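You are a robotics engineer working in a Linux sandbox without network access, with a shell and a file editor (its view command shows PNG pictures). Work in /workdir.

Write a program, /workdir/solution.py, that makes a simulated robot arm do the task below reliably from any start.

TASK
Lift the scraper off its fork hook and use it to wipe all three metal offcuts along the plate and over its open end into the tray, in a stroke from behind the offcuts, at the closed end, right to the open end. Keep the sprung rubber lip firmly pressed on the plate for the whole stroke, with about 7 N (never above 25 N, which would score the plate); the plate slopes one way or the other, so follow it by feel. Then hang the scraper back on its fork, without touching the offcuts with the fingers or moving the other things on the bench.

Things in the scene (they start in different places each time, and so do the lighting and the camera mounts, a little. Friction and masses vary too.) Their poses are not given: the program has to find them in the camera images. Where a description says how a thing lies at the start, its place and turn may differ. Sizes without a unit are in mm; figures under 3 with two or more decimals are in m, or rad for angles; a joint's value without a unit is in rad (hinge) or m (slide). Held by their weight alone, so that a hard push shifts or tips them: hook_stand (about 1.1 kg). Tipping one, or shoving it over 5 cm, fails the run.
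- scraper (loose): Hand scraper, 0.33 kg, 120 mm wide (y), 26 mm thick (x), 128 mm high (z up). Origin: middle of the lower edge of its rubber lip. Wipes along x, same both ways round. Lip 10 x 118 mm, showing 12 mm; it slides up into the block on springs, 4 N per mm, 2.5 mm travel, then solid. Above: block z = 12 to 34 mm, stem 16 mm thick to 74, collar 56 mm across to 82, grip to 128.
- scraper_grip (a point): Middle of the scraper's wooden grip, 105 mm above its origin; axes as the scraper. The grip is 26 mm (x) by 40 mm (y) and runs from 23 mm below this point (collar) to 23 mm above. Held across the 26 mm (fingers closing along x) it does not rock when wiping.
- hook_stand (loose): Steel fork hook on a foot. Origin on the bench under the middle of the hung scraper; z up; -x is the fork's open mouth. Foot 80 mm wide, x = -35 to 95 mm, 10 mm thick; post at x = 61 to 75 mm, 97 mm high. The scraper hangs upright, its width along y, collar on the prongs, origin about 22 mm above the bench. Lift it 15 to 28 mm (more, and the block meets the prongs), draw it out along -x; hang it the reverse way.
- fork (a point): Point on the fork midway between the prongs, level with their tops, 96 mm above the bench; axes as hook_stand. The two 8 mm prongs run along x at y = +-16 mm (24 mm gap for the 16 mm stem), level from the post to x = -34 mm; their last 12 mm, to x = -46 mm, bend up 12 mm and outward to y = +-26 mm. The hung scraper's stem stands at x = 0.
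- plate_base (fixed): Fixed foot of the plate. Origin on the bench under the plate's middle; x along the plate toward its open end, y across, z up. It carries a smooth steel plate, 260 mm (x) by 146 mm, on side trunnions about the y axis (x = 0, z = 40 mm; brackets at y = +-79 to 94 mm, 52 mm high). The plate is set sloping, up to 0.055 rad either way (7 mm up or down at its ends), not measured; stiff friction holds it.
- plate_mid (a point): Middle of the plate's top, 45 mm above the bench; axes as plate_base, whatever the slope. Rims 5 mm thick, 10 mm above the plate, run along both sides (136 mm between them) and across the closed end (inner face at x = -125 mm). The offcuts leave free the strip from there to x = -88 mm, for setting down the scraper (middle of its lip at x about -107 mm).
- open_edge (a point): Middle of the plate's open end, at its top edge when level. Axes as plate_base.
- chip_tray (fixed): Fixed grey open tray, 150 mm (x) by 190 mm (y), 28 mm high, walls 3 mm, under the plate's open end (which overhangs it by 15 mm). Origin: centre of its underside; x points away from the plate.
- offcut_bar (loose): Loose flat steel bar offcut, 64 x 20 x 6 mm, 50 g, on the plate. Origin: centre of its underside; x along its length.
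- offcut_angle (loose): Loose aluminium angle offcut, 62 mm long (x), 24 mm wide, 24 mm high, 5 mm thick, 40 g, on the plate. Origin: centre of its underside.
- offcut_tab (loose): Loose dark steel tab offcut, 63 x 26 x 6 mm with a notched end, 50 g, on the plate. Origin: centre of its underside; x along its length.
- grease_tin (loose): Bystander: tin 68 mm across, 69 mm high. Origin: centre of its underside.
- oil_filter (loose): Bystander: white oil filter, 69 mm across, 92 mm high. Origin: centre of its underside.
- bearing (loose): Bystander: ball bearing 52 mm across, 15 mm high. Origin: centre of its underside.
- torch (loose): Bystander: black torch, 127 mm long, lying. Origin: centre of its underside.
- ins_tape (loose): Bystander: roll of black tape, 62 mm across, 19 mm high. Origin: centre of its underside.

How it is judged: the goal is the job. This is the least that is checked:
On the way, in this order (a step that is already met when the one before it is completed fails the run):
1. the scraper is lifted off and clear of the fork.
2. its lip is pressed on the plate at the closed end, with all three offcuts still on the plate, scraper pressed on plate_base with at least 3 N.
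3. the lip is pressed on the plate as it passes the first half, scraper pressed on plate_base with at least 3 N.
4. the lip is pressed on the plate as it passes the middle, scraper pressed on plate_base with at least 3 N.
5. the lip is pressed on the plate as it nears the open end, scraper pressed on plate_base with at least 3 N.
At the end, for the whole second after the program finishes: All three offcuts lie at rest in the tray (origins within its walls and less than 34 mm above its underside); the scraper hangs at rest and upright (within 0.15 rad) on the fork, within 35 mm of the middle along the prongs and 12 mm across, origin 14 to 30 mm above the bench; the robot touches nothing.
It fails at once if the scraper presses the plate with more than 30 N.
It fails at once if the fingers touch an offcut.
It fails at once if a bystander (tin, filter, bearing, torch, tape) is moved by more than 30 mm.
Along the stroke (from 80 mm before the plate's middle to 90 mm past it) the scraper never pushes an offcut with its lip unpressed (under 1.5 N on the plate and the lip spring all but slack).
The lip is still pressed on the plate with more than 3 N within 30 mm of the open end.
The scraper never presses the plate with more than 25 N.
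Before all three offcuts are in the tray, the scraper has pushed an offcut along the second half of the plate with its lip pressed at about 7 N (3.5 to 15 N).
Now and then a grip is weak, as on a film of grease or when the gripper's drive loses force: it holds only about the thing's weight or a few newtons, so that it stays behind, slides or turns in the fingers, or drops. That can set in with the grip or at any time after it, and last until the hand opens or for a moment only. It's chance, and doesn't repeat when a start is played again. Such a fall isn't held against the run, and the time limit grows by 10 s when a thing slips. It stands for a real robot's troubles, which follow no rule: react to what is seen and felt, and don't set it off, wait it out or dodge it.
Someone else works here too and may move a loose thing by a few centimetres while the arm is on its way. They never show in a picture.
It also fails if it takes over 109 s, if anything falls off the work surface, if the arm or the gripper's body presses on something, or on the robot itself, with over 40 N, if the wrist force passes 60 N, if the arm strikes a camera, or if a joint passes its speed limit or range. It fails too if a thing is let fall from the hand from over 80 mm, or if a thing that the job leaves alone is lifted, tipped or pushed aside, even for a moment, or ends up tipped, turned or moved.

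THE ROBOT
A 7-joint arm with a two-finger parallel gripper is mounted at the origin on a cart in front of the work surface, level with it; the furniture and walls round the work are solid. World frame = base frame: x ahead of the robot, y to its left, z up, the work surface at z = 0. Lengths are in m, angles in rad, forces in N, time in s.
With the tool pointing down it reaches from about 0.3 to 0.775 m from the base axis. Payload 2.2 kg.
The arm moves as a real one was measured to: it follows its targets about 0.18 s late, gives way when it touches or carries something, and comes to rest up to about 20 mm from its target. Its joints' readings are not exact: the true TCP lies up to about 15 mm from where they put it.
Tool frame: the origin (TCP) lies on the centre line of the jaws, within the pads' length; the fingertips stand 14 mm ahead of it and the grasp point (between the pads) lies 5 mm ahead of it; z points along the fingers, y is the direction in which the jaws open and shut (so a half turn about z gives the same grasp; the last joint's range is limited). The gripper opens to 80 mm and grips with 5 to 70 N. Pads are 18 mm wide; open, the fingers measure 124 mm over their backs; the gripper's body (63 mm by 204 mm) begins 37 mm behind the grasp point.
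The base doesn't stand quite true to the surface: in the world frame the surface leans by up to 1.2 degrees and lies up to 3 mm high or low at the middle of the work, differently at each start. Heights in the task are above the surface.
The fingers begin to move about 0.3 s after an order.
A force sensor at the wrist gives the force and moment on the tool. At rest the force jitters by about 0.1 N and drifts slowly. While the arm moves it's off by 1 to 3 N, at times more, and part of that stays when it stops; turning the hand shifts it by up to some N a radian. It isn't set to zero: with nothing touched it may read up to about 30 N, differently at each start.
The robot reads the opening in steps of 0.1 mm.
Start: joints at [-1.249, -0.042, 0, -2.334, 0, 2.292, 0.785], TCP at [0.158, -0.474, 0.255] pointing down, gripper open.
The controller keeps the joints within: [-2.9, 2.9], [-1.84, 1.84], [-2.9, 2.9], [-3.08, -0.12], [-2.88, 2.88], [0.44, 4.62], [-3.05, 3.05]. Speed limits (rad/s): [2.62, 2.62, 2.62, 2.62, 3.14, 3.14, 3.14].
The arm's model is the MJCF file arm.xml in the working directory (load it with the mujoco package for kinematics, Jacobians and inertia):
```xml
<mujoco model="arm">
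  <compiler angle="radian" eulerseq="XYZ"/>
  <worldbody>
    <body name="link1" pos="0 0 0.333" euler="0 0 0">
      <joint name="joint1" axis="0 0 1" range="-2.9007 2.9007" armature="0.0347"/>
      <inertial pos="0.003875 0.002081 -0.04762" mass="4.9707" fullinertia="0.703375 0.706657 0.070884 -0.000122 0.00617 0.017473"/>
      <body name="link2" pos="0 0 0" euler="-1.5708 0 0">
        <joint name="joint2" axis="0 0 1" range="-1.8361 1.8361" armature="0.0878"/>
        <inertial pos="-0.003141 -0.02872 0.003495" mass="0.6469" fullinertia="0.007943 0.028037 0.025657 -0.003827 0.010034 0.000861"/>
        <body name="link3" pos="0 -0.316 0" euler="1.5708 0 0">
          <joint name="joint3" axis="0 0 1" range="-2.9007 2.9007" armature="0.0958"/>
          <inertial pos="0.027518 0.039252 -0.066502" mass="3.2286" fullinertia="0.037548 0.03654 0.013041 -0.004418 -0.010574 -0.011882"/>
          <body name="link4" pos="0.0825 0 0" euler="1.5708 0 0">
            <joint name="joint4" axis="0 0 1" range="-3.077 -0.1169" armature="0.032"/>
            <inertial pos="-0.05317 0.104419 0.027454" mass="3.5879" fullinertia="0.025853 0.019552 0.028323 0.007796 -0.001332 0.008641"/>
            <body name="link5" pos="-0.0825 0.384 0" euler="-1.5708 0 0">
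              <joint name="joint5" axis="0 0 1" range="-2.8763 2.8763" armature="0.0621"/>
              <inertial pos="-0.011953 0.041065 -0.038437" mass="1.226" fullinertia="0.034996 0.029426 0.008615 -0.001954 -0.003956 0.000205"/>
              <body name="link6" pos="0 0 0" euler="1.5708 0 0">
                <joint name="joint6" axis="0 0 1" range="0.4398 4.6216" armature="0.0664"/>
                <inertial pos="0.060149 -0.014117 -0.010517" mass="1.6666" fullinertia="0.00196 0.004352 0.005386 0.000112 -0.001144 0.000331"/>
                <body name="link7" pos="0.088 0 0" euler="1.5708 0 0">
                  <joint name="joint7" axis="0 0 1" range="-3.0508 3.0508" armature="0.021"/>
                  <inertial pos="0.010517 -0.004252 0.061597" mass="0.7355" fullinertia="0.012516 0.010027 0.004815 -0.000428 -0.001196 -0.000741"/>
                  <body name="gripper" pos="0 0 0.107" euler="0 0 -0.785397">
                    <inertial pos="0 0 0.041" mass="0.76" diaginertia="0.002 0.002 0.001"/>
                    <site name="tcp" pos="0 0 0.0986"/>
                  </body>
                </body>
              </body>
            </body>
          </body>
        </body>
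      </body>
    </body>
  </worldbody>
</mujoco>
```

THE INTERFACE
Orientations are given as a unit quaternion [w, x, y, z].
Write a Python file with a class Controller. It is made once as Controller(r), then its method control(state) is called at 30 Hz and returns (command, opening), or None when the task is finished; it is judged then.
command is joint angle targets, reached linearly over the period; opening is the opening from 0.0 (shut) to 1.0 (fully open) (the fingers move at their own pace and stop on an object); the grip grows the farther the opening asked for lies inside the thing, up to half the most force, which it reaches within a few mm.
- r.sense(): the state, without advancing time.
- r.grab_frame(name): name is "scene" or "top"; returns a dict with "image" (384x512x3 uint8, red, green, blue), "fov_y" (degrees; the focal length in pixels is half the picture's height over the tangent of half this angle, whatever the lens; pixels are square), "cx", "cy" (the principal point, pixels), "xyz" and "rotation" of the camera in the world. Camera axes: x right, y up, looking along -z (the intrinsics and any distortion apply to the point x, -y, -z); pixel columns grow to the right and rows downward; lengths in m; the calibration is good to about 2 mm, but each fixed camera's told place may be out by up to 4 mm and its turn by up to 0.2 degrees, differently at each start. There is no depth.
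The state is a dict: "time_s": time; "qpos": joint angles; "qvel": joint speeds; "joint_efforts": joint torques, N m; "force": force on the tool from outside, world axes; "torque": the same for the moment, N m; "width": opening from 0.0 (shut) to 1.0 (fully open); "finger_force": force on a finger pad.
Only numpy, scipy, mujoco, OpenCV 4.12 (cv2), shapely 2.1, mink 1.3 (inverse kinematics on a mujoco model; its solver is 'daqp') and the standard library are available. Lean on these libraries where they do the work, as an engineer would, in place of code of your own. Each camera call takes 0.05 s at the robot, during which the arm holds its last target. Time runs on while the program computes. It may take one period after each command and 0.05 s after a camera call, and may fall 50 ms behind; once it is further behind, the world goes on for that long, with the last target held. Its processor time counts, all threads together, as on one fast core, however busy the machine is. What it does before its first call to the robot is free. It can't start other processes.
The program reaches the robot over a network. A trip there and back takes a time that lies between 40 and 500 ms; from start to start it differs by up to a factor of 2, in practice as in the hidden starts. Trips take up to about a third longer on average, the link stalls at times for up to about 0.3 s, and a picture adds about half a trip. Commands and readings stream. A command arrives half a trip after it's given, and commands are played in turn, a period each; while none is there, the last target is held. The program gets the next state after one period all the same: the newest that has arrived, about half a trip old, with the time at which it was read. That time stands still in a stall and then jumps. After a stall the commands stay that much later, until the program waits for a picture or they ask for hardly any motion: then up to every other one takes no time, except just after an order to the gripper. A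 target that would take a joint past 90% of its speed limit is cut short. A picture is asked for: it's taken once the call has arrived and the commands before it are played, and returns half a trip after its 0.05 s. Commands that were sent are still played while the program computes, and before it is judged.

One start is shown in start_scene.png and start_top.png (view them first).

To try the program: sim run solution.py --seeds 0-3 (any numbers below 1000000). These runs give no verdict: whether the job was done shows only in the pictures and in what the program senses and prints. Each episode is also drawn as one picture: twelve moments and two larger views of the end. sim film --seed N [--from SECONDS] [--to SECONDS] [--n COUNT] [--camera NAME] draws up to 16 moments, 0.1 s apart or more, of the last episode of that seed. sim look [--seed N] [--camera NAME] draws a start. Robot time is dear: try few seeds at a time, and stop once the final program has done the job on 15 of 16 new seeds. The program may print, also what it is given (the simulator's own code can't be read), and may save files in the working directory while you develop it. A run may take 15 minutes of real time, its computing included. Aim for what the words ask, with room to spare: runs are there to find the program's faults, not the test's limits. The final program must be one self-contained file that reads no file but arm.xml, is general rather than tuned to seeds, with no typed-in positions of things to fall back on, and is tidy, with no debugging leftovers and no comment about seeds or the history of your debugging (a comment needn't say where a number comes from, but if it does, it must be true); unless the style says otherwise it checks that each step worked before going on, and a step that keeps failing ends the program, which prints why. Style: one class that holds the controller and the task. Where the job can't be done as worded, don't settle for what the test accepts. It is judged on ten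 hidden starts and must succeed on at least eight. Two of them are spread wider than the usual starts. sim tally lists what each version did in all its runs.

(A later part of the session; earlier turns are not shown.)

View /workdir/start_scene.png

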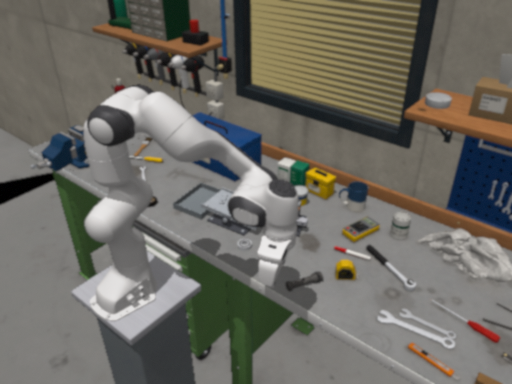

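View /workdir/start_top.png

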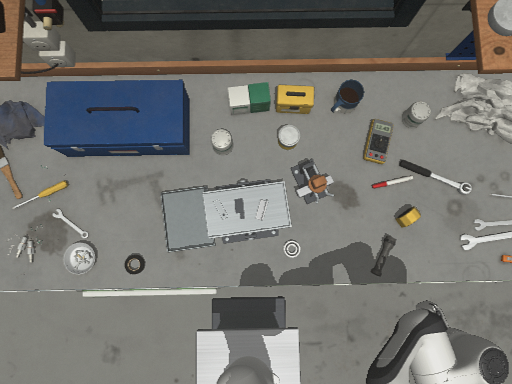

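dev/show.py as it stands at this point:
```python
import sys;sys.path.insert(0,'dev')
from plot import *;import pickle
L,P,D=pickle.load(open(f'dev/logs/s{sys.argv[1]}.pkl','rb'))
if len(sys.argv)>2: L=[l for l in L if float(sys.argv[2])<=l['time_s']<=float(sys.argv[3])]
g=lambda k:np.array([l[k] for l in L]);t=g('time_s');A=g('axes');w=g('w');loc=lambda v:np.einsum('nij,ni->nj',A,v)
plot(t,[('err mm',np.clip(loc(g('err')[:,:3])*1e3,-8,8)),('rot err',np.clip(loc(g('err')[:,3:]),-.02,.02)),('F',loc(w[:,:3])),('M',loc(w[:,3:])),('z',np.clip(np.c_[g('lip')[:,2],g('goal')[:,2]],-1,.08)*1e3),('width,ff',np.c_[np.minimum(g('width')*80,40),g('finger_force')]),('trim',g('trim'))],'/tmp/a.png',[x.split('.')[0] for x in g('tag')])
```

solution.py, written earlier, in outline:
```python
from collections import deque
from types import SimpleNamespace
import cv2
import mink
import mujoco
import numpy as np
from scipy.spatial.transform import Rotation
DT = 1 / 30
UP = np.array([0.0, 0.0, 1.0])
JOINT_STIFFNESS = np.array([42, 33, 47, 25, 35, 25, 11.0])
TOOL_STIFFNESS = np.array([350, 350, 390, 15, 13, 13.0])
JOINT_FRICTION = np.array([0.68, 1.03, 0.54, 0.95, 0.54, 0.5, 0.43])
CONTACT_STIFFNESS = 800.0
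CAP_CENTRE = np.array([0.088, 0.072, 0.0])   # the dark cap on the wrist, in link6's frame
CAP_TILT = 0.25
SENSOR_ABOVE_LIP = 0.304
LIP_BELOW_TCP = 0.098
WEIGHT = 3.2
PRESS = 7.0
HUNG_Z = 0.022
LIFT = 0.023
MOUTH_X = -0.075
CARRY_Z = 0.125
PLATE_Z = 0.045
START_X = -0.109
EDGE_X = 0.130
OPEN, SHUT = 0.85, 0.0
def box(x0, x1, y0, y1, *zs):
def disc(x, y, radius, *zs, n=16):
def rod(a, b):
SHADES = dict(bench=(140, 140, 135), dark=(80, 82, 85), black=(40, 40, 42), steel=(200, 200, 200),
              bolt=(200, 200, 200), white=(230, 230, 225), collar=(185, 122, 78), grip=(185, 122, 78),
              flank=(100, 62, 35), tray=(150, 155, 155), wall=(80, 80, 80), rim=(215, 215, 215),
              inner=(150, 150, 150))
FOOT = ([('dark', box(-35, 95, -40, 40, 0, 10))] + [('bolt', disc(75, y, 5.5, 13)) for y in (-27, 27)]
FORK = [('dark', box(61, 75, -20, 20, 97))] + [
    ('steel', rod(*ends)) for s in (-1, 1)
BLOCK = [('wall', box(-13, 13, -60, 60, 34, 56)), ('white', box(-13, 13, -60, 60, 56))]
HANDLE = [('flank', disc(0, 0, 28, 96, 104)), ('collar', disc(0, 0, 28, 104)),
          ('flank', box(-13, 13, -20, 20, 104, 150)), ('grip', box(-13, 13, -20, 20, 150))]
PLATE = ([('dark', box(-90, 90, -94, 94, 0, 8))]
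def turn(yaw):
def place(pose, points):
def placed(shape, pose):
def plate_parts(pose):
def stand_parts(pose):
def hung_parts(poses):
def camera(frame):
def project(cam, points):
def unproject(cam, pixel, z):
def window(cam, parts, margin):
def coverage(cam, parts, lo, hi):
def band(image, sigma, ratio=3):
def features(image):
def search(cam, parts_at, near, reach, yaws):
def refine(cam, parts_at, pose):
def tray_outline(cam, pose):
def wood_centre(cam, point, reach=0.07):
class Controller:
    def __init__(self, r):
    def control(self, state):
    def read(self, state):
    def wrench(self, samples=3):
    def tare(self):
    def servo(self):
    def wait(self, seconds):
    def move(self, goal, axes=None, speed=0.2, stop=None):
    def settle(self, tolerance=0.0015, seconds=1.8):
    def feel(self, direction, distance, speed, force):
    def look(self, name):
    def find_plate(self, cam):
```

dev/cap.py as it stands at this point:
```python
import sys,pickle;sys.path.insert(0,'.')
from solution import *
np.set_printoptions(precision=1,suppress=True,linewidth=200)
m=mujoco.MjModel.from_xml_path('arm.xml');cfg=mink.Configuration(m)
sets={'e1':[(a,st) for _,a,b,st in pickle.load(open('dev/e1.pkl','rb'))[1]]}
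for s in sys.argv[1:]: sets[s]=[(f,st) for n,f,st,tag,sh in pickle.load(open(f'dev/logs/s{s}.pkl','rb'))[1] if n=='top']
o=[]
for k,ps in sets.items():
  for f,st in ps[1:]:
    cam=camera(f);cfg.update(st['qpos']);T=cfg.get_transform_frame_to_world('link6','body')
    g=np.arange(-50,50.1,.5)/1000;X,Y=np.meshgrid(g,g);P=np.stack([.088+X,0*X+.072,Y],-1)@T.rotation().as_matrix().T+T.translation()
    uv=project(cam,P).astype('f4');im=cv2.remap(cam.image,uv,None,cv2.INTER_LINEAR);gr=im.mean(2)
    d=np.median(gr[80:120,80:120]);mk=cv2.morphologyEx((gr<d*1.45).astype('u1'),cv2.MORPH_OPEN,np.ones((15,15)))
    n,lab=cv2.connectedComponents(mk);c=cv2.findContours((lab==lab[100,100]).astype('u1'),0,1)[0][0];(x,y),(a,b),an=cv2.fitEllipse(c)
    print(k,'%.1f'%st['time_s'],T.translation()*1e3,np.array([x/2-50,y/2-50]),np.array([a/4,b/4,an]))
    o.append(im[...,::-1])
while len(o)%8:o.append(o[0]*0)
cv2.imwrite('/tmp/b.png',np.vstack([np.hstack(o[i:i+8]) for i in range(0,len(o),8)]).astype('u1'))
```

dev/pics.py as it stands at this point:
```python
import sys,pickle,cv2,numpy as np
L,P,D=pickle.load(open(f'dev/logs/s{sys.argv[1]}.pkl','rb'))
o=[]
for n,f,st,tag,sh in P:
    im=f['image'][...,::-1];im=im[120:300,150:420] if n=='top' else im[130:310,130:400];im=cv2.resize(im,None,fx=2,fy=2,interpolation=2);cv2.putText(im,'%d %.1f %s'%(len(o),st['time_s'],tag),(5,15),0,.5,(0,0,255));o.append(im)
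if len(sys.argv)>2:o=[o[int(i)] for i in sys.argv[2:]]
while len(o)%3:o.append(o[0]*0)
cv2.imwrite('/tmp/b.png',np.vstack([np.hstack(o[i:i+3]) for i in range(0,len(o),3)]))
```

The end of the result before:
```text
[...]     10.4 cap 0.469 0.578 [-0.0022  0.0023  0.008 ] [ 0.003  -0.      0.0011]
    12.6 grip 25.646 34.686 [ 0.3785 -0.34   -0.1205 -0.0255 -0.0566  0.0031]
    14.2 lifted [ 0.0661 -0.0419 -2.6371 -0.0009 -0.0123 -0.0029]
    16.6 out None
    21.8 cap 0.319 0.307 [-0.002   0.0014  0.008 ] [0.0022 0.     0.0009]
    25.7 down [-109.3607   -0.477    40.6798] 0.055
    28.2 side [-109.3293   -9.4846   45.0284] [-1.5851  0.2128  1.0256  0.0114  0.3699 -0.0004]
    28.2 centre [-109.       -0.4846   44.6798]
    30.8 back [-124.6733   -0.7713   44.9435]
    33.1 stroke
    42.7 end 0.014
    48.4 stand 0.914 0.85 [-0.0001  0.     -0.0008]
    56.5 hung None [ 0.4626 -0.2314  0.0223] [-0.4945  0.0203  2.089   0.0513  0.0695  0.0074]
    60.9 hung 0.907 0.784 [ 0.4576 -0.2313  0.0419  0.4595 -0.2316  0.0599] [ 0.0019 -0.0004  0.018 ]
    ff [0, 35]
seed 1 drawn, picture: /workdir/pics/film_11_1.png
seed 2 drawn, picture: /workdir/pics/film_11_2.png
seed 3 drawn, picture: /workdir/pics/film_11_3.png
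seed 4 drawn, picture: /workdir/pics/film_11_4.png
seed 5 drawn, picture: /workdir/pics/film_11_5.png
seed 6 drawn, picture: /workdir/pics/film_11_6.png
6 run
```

```bash
cd /workdir; python dev/show.py 1 24 46; cp /tmp/a.png /tmp/c.png; python dev/show.py 2 26 48
```

View /tmp/c.png

View /tmp/a.png

View /workdir/pics/part_0_1.png

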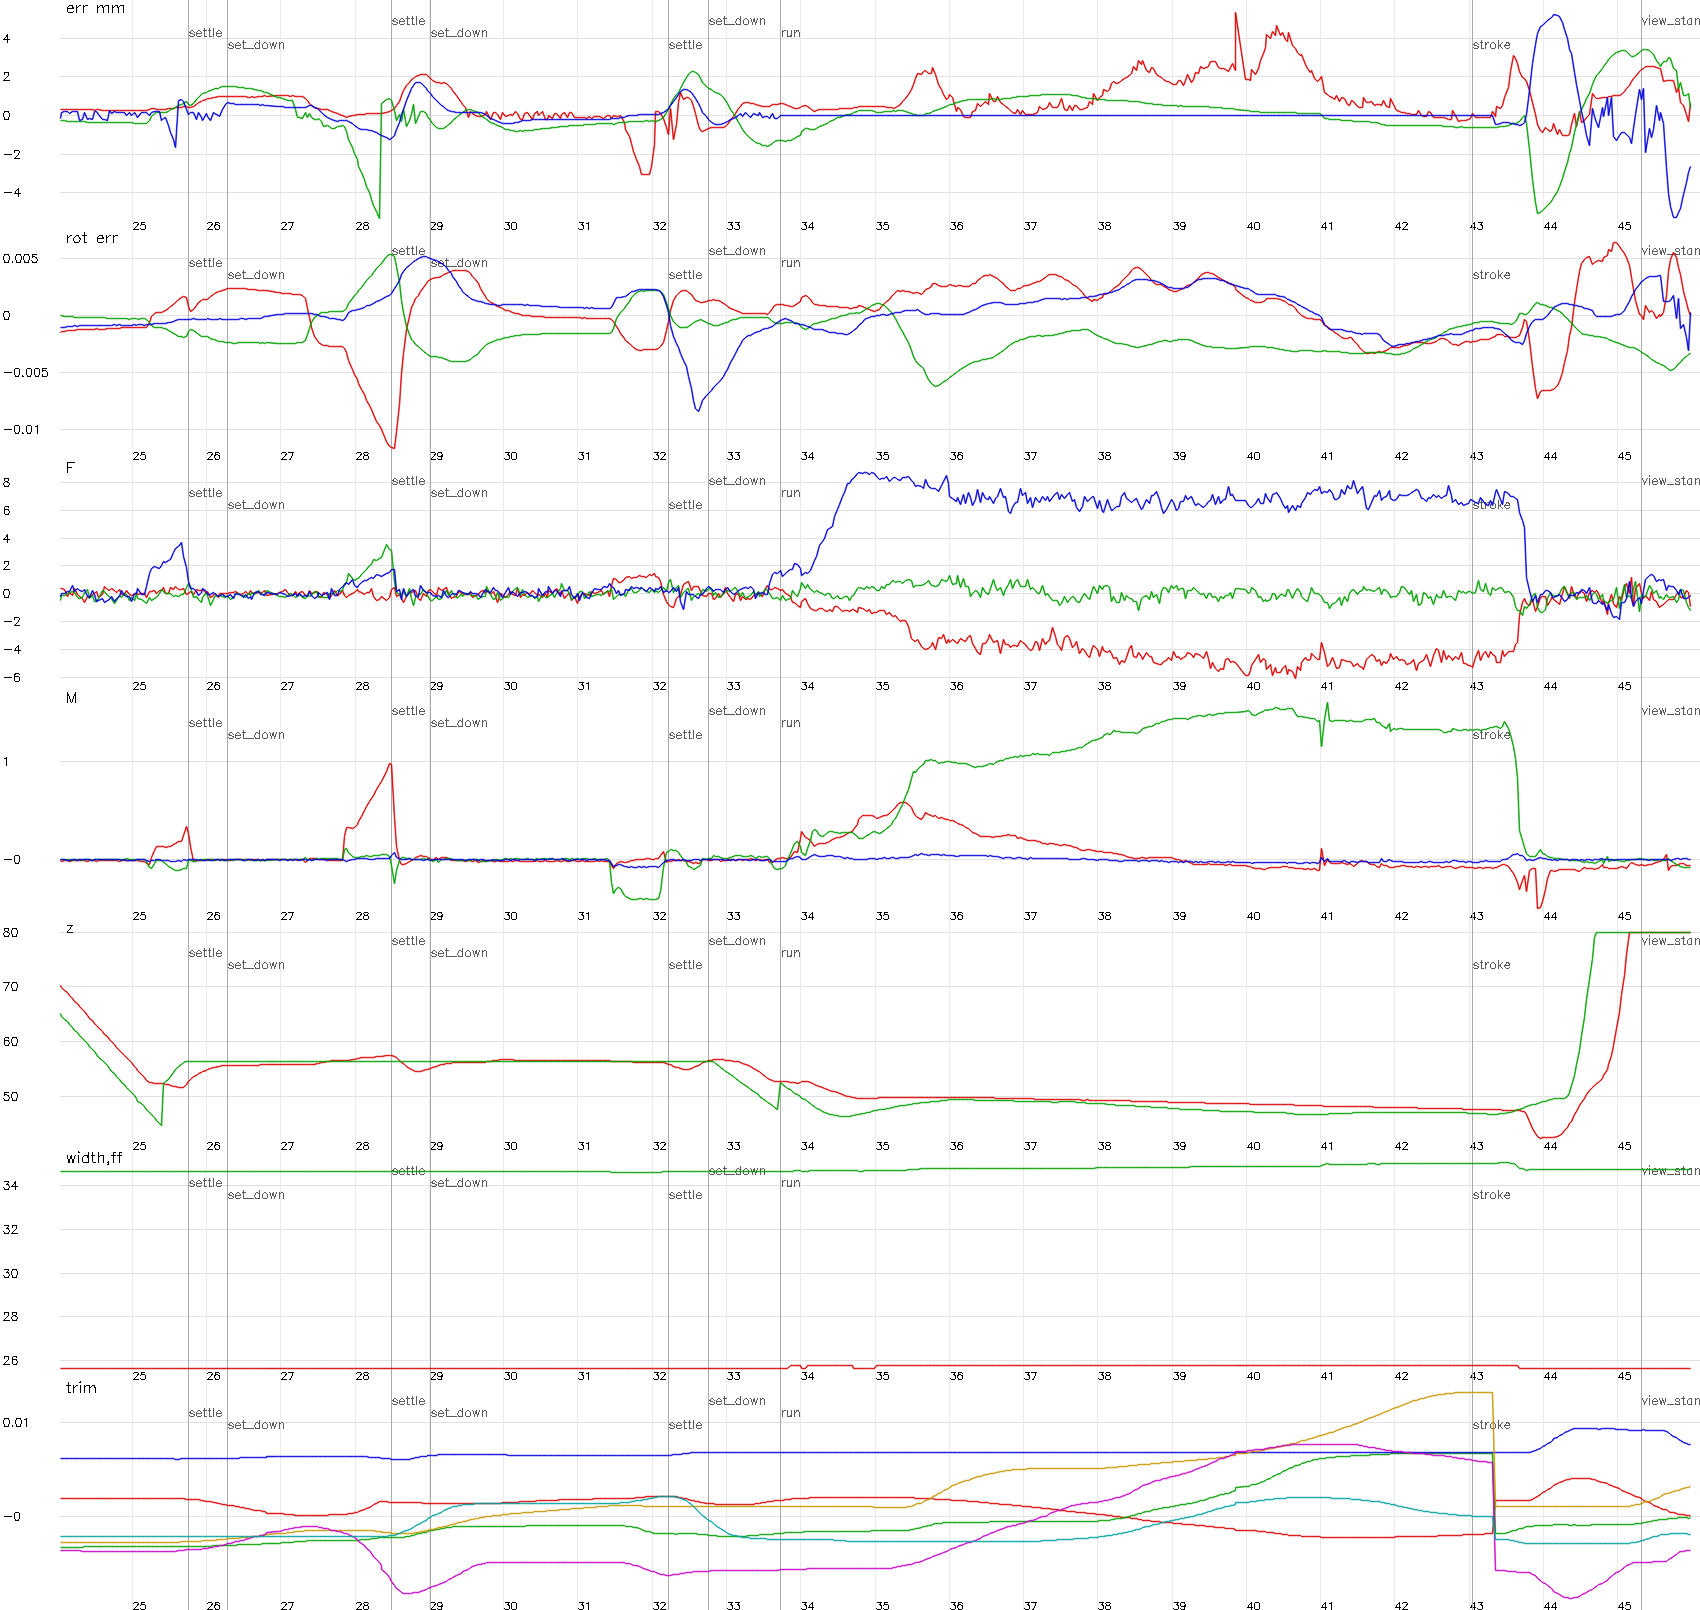

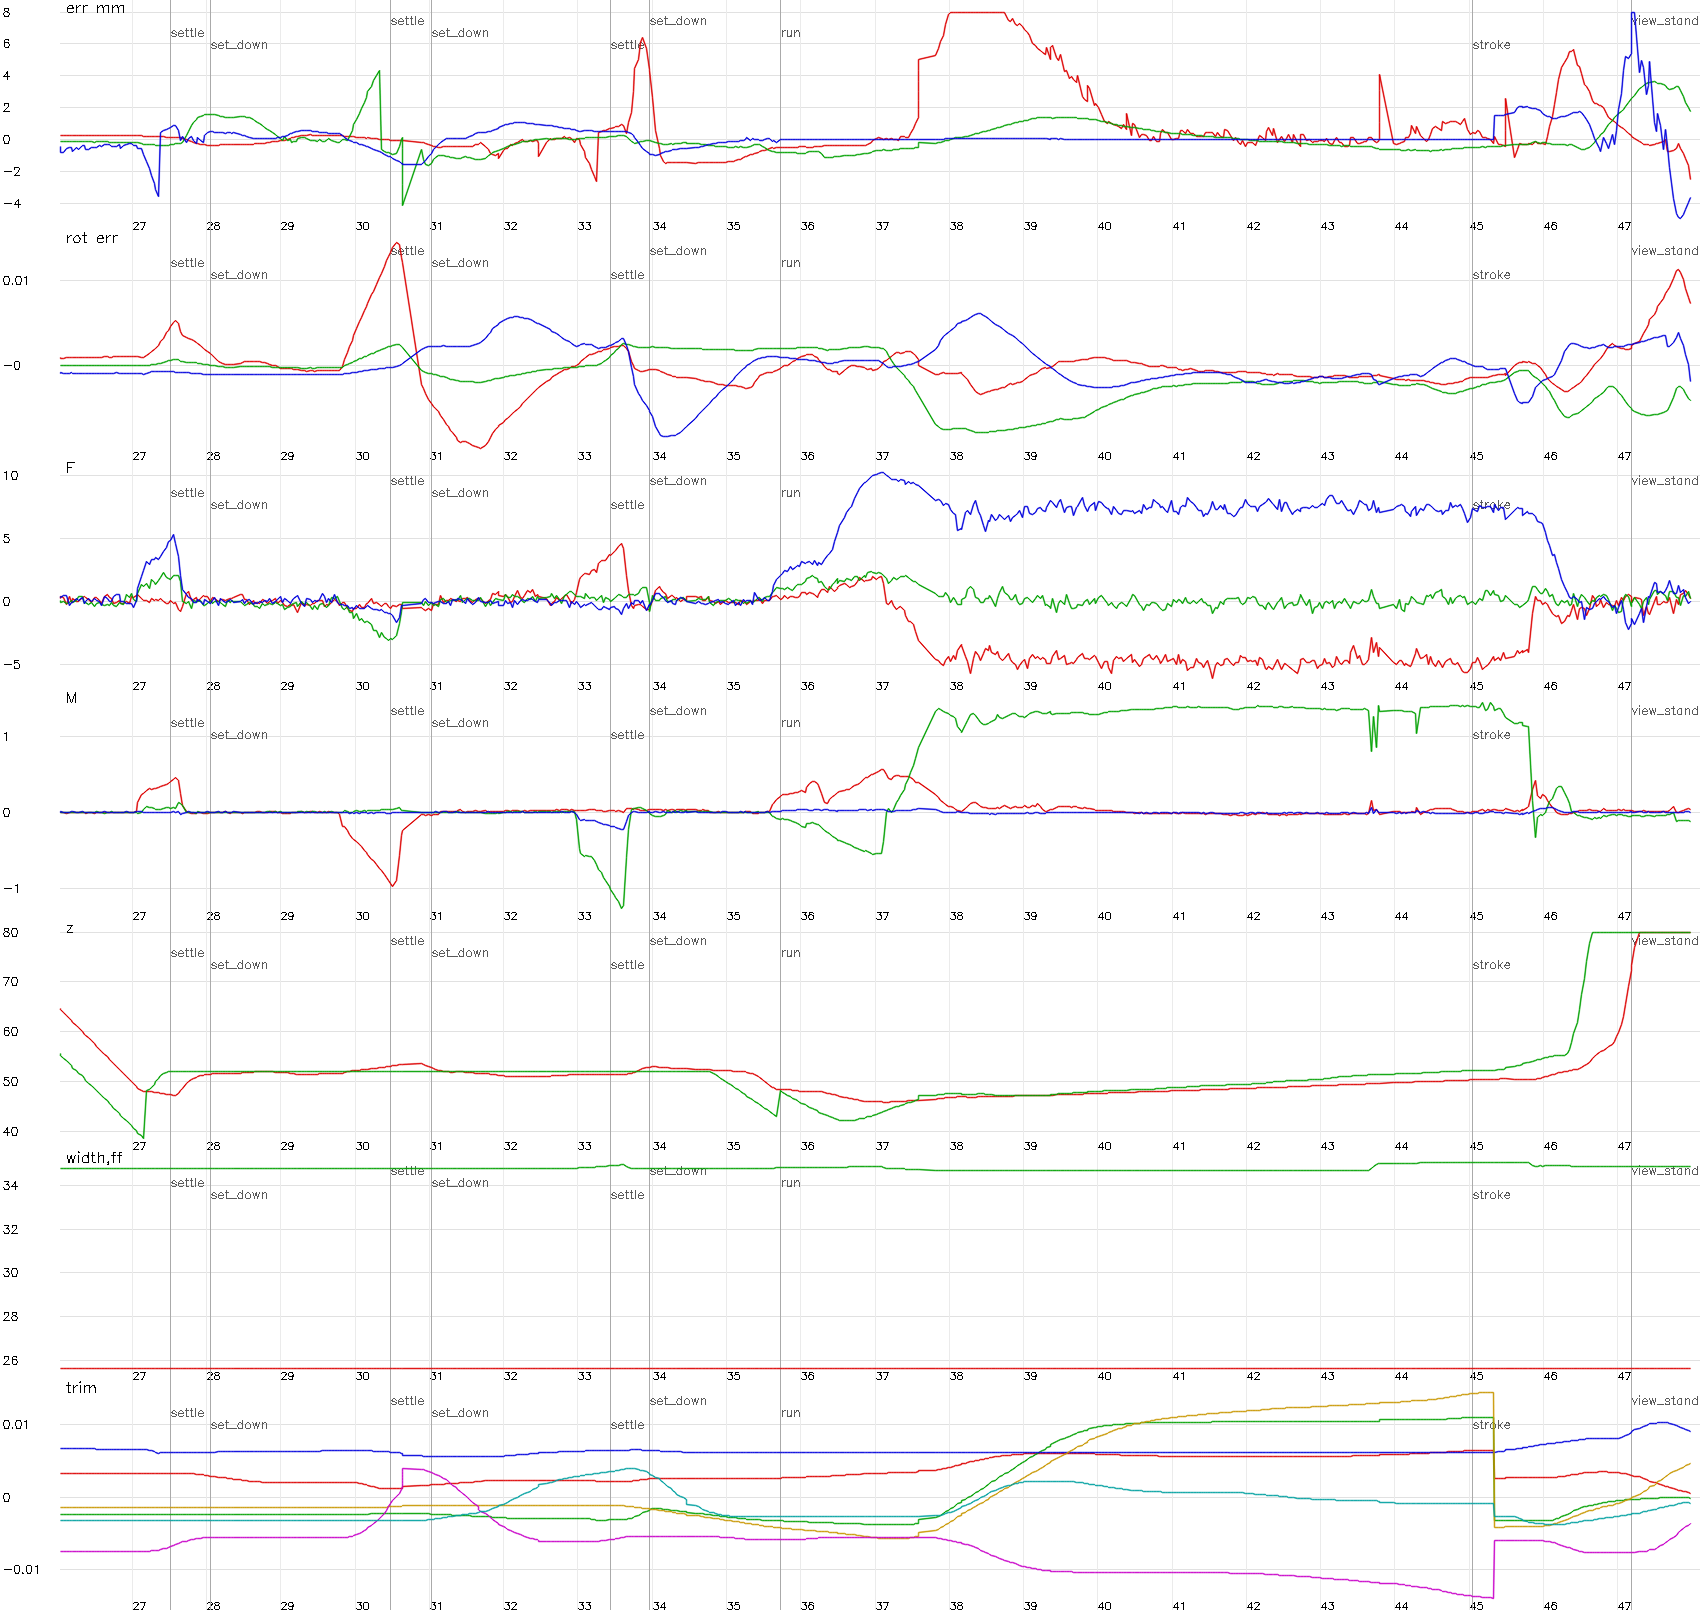

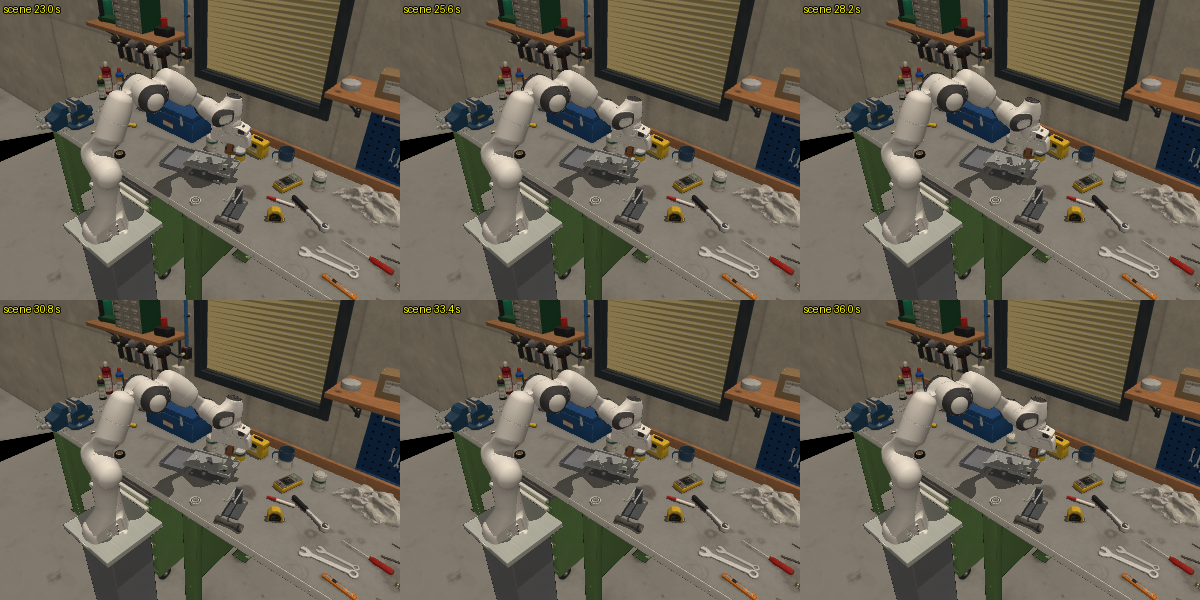

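```bash
cd /workdir; cat > dev/avg.py <<'E'
import sys,pickle;sys.path.insert(0,'.')
from solution import *
np.set_printoptions(precision=1,suppress=True,linewidth=200)
acc={.052:[],.008:[]};st=[]
for s in range(7):
    L,P,D=pickle.load(open(f'dev/logs/s{s}.pkl','rb'));cam=camera(P[0][1])
    X,Y=np.meshgrid(np.arange(-160,290,.25)/1e3,np.arange(-110,110,.25)/1e3)
    for z in acc: acc[z].append(cv2.remap(cam.image,project(cam,place(D['plate'],np.stack([X,Y,0*X+z],-1))).astype('f4'),None,cv2.INTER_CUBIC))
    sh=[p[4] for p in P][-1]
    if s==4: continue
    k=[i for i,l in enumerate(L) if l['press']][-1]
    print(s,[(int(((l['lip']-sh-np.r_[D['plate'][:2],0])@turn(D['plate'][2]))[0]*1e3),round(l['lip'][2]*1e3,1),int(l['w'][2])) for l in L[k-4:k+36:3]])
o=[]
for z in acc:
    im=np.mean(acc[z],0)[...,::-1].clip(0,255).astype('u1').copy()
    for x in(-130,-125,-90,90,130,115,265): cv2.line(im,((x+160)*4,380),((x+160)*4,500),(0,0,255));cv2.line(im,((x+160)*4,40),((x+160)*4,120),(0,0,255))
    for y in(-95,-73,-68,68,73,95):
        for x in(400,1400):cv2.line(im,(x,(y+110)*4),(x+100,(y+110)*4),(0,0,255))
    o.append(im)
cv2.imwrite('/tmp/b.png',np.vstack(o))
E
python dev/avg.py | sed 's/np.float64//g'
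```

View /tmp/b.png

```text
0 [(126, (57.7), 8), (129, (58.2), 6), (133, (58.7), 3), (135, (58.7), 3), (136, (58.7), 3), (136, (58.7), 3), (136, (58.5), 4), (137, (56.7), 1), (139, (53.6), 0), (143, (50.3), 0), (146, (50.6), 0), (149, (52.1), 0), (152, (54.4), 0), (156, (57.1), 0)]
1 [(118, (47.6), 6), (121, (47.6), 6), (123, (47.5), 7), (126, (47.4), 7), (127, (47.3), 6), (127, (47.3), 5), (128, (46.6), 1), (130, (43.2), 0), (132, (42.4), 0), (134, (42.4), 0), (137, (42.6), 0), (140, (43.7), 0), (143, (45.4), 0), (146, (48.3), 0)]
2 [(118, (50.4), 7), (121, (50.4), 7), (124, (50.5), 7), (127, (50.5), 6), (127, (50.5), 6), (132, (50.4), 7), (132, (50.5), 7), (131, (50.5), 6), (131, (50.8), 6), (131, (51.2), 4), (131, (51.6), 3), (132, (51.9), 1), (135, (52.3), 0), (139, (52.6), 0)]
3 [(117, (37.8), 6), (121, (37.7), 6), (123, (37.5), 5), (124, (37.4), 6), (124, (37.4), 6), (124, (37.5), 6), (124, (37.7), 5), (125, (38.0), 4), (128, (38.5), 1), (133, (38.6), 0), (137, (38.5), 0), (143, (38.5), 0), (146, (39.3), 0), (148, (40.4), 0)]
5 [(118, (52.9), 8), (121, (53.0), 7), (124, (53.1), 7), (127, (53.2), 7), (130, (53.4), 7), (132, (53.5), 4), (135, (53.5), 2), (136, (52.4), 0), (134, (51.2), 1), (134, (50.7), 1), (135, (50.4), 1), (135, (50.4), 0), (136, (51.1), 0), (138, (52.7), 0)]
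6 [(118, (57.3), 7), (121, (57.4), 7), (123, (57.7), 7), (126, (58.1), 5), (128, (58.4), 4), (128, (58.4), 4), (128, (58.3), 4), (129, (58.1), 5), (129, (58.5), 3), (131, (58.9), 2), (133, (59.1), 1), (135, (59.2), 0), (135, (59.2), 0), (145, (59.7), 0)]
```

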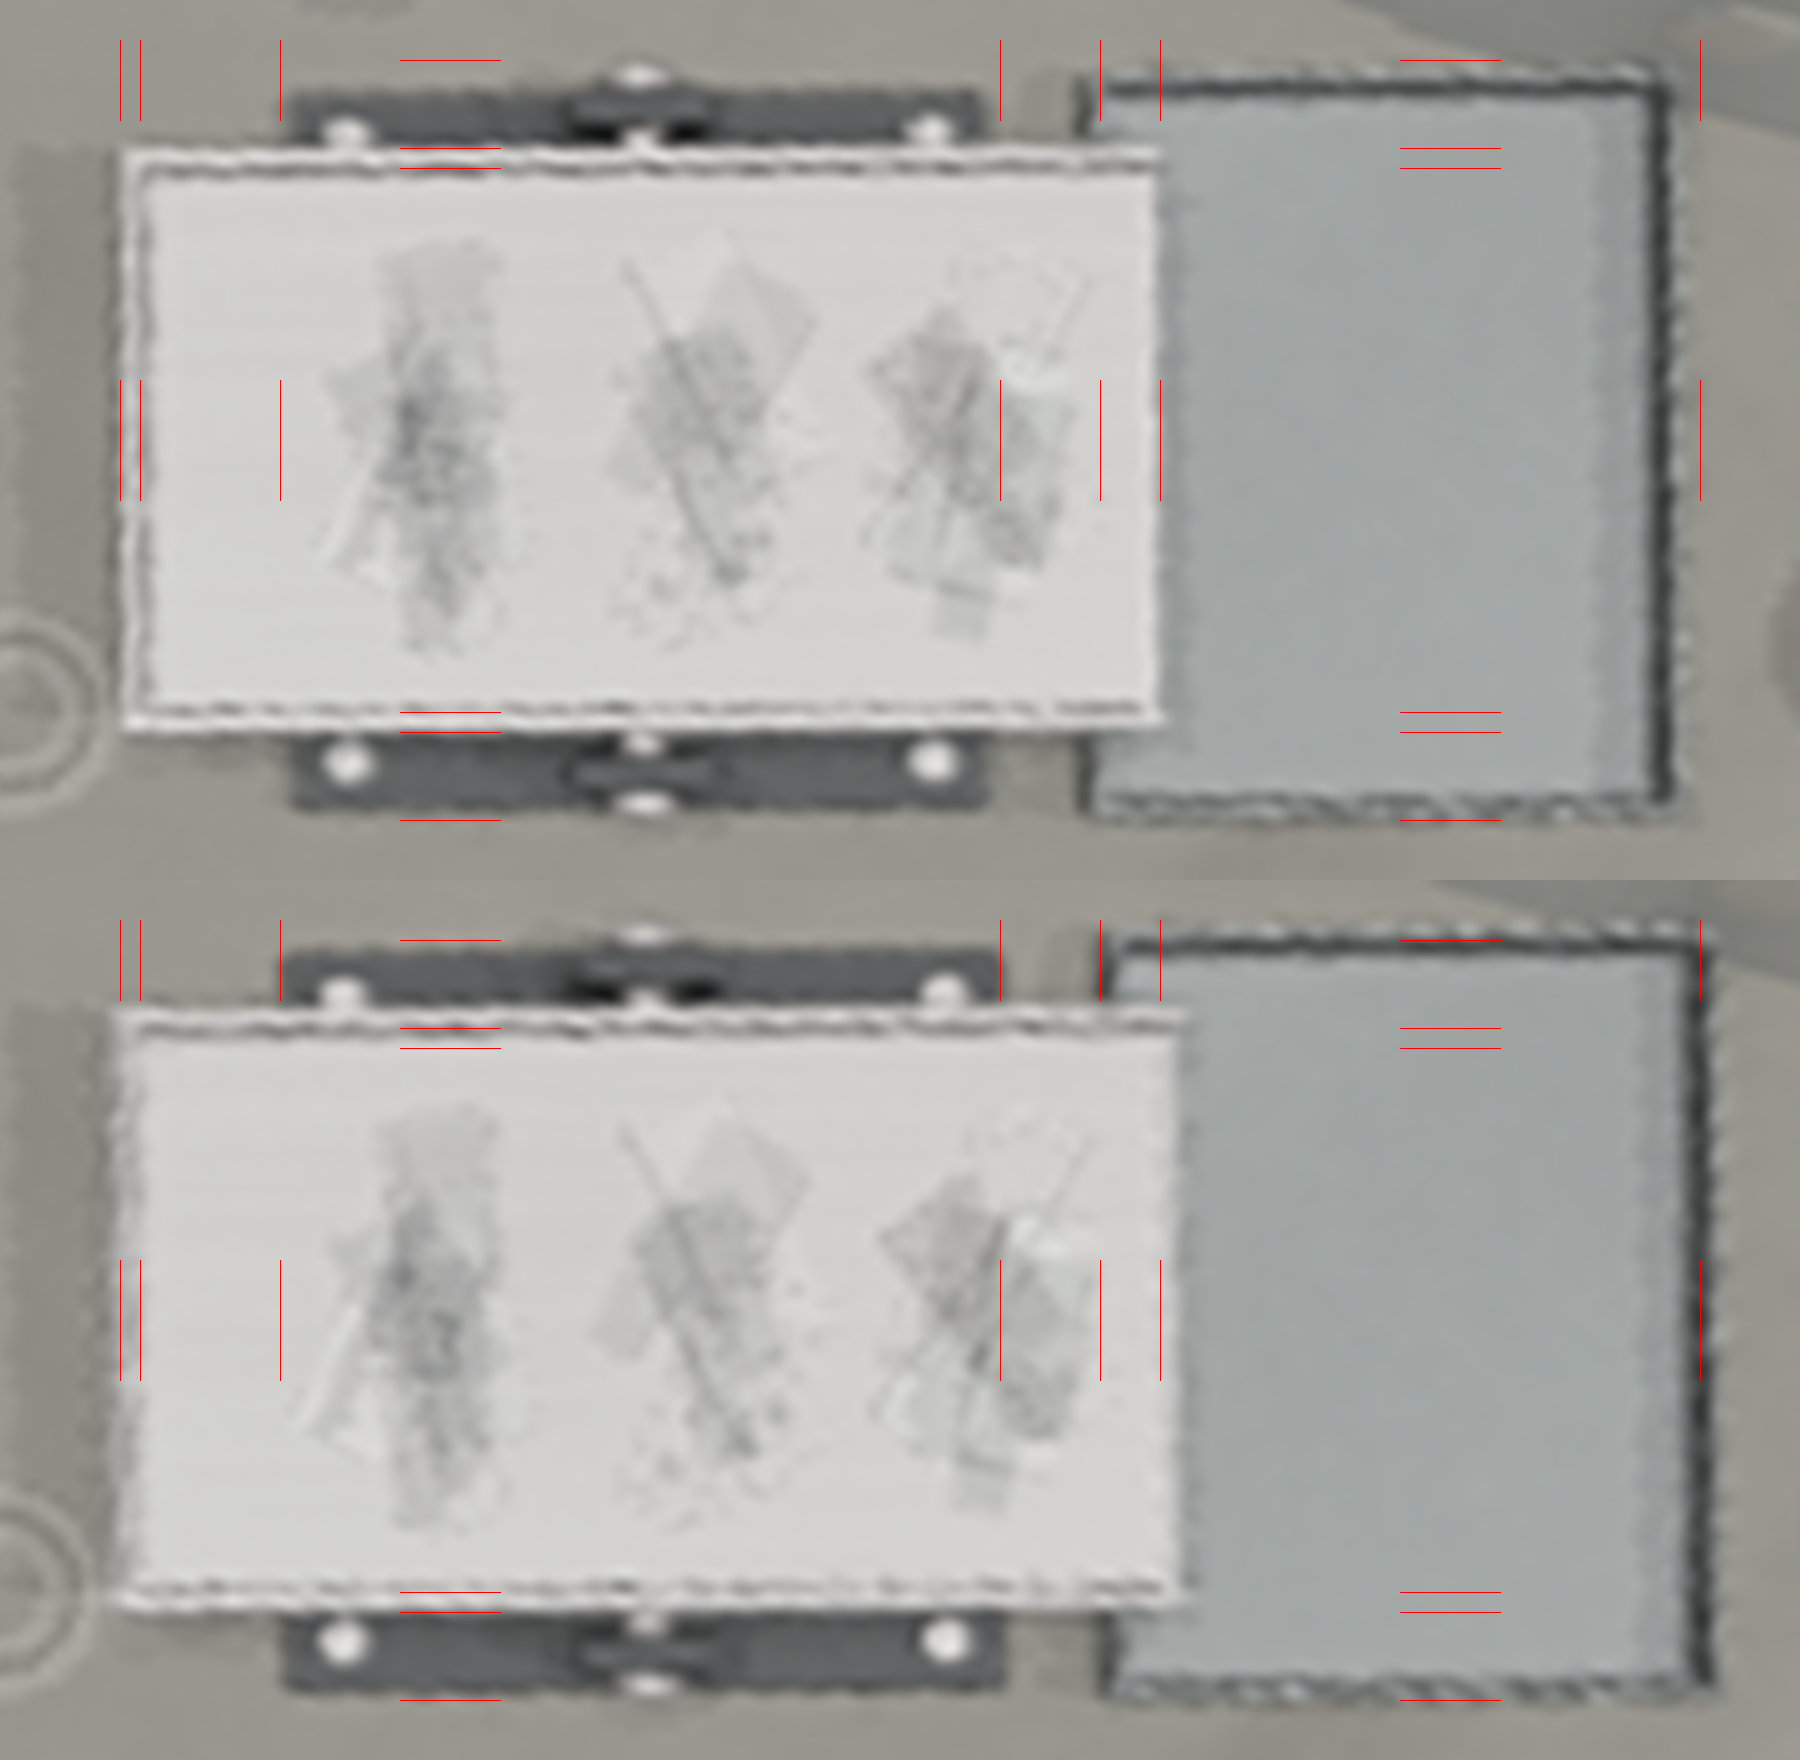

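```bash
cd /workdir; python - <<'E'
import pickle,cv2,numpy as np
o=[]
for s in (0,1,2,3,5,6):
    L,P,D=pickle.load(open(f'dev/logs/s{s}.pkl','rb'))
    f=[p for p in P if p[0]=='top'][-2][1]
    o.append(cv2.resize(f['image'][130:290,130:400,::-1],None,fx=3,fy=3,interpolation=2))
cv2.imwrite('/tmp/b.png',np.vstack([np.hstack(o[i:i+2]) for i in (0,2,4)]))
E
python dev/show.py 1 10 26
```

View /tmp/b.png

View /tmp/a.png

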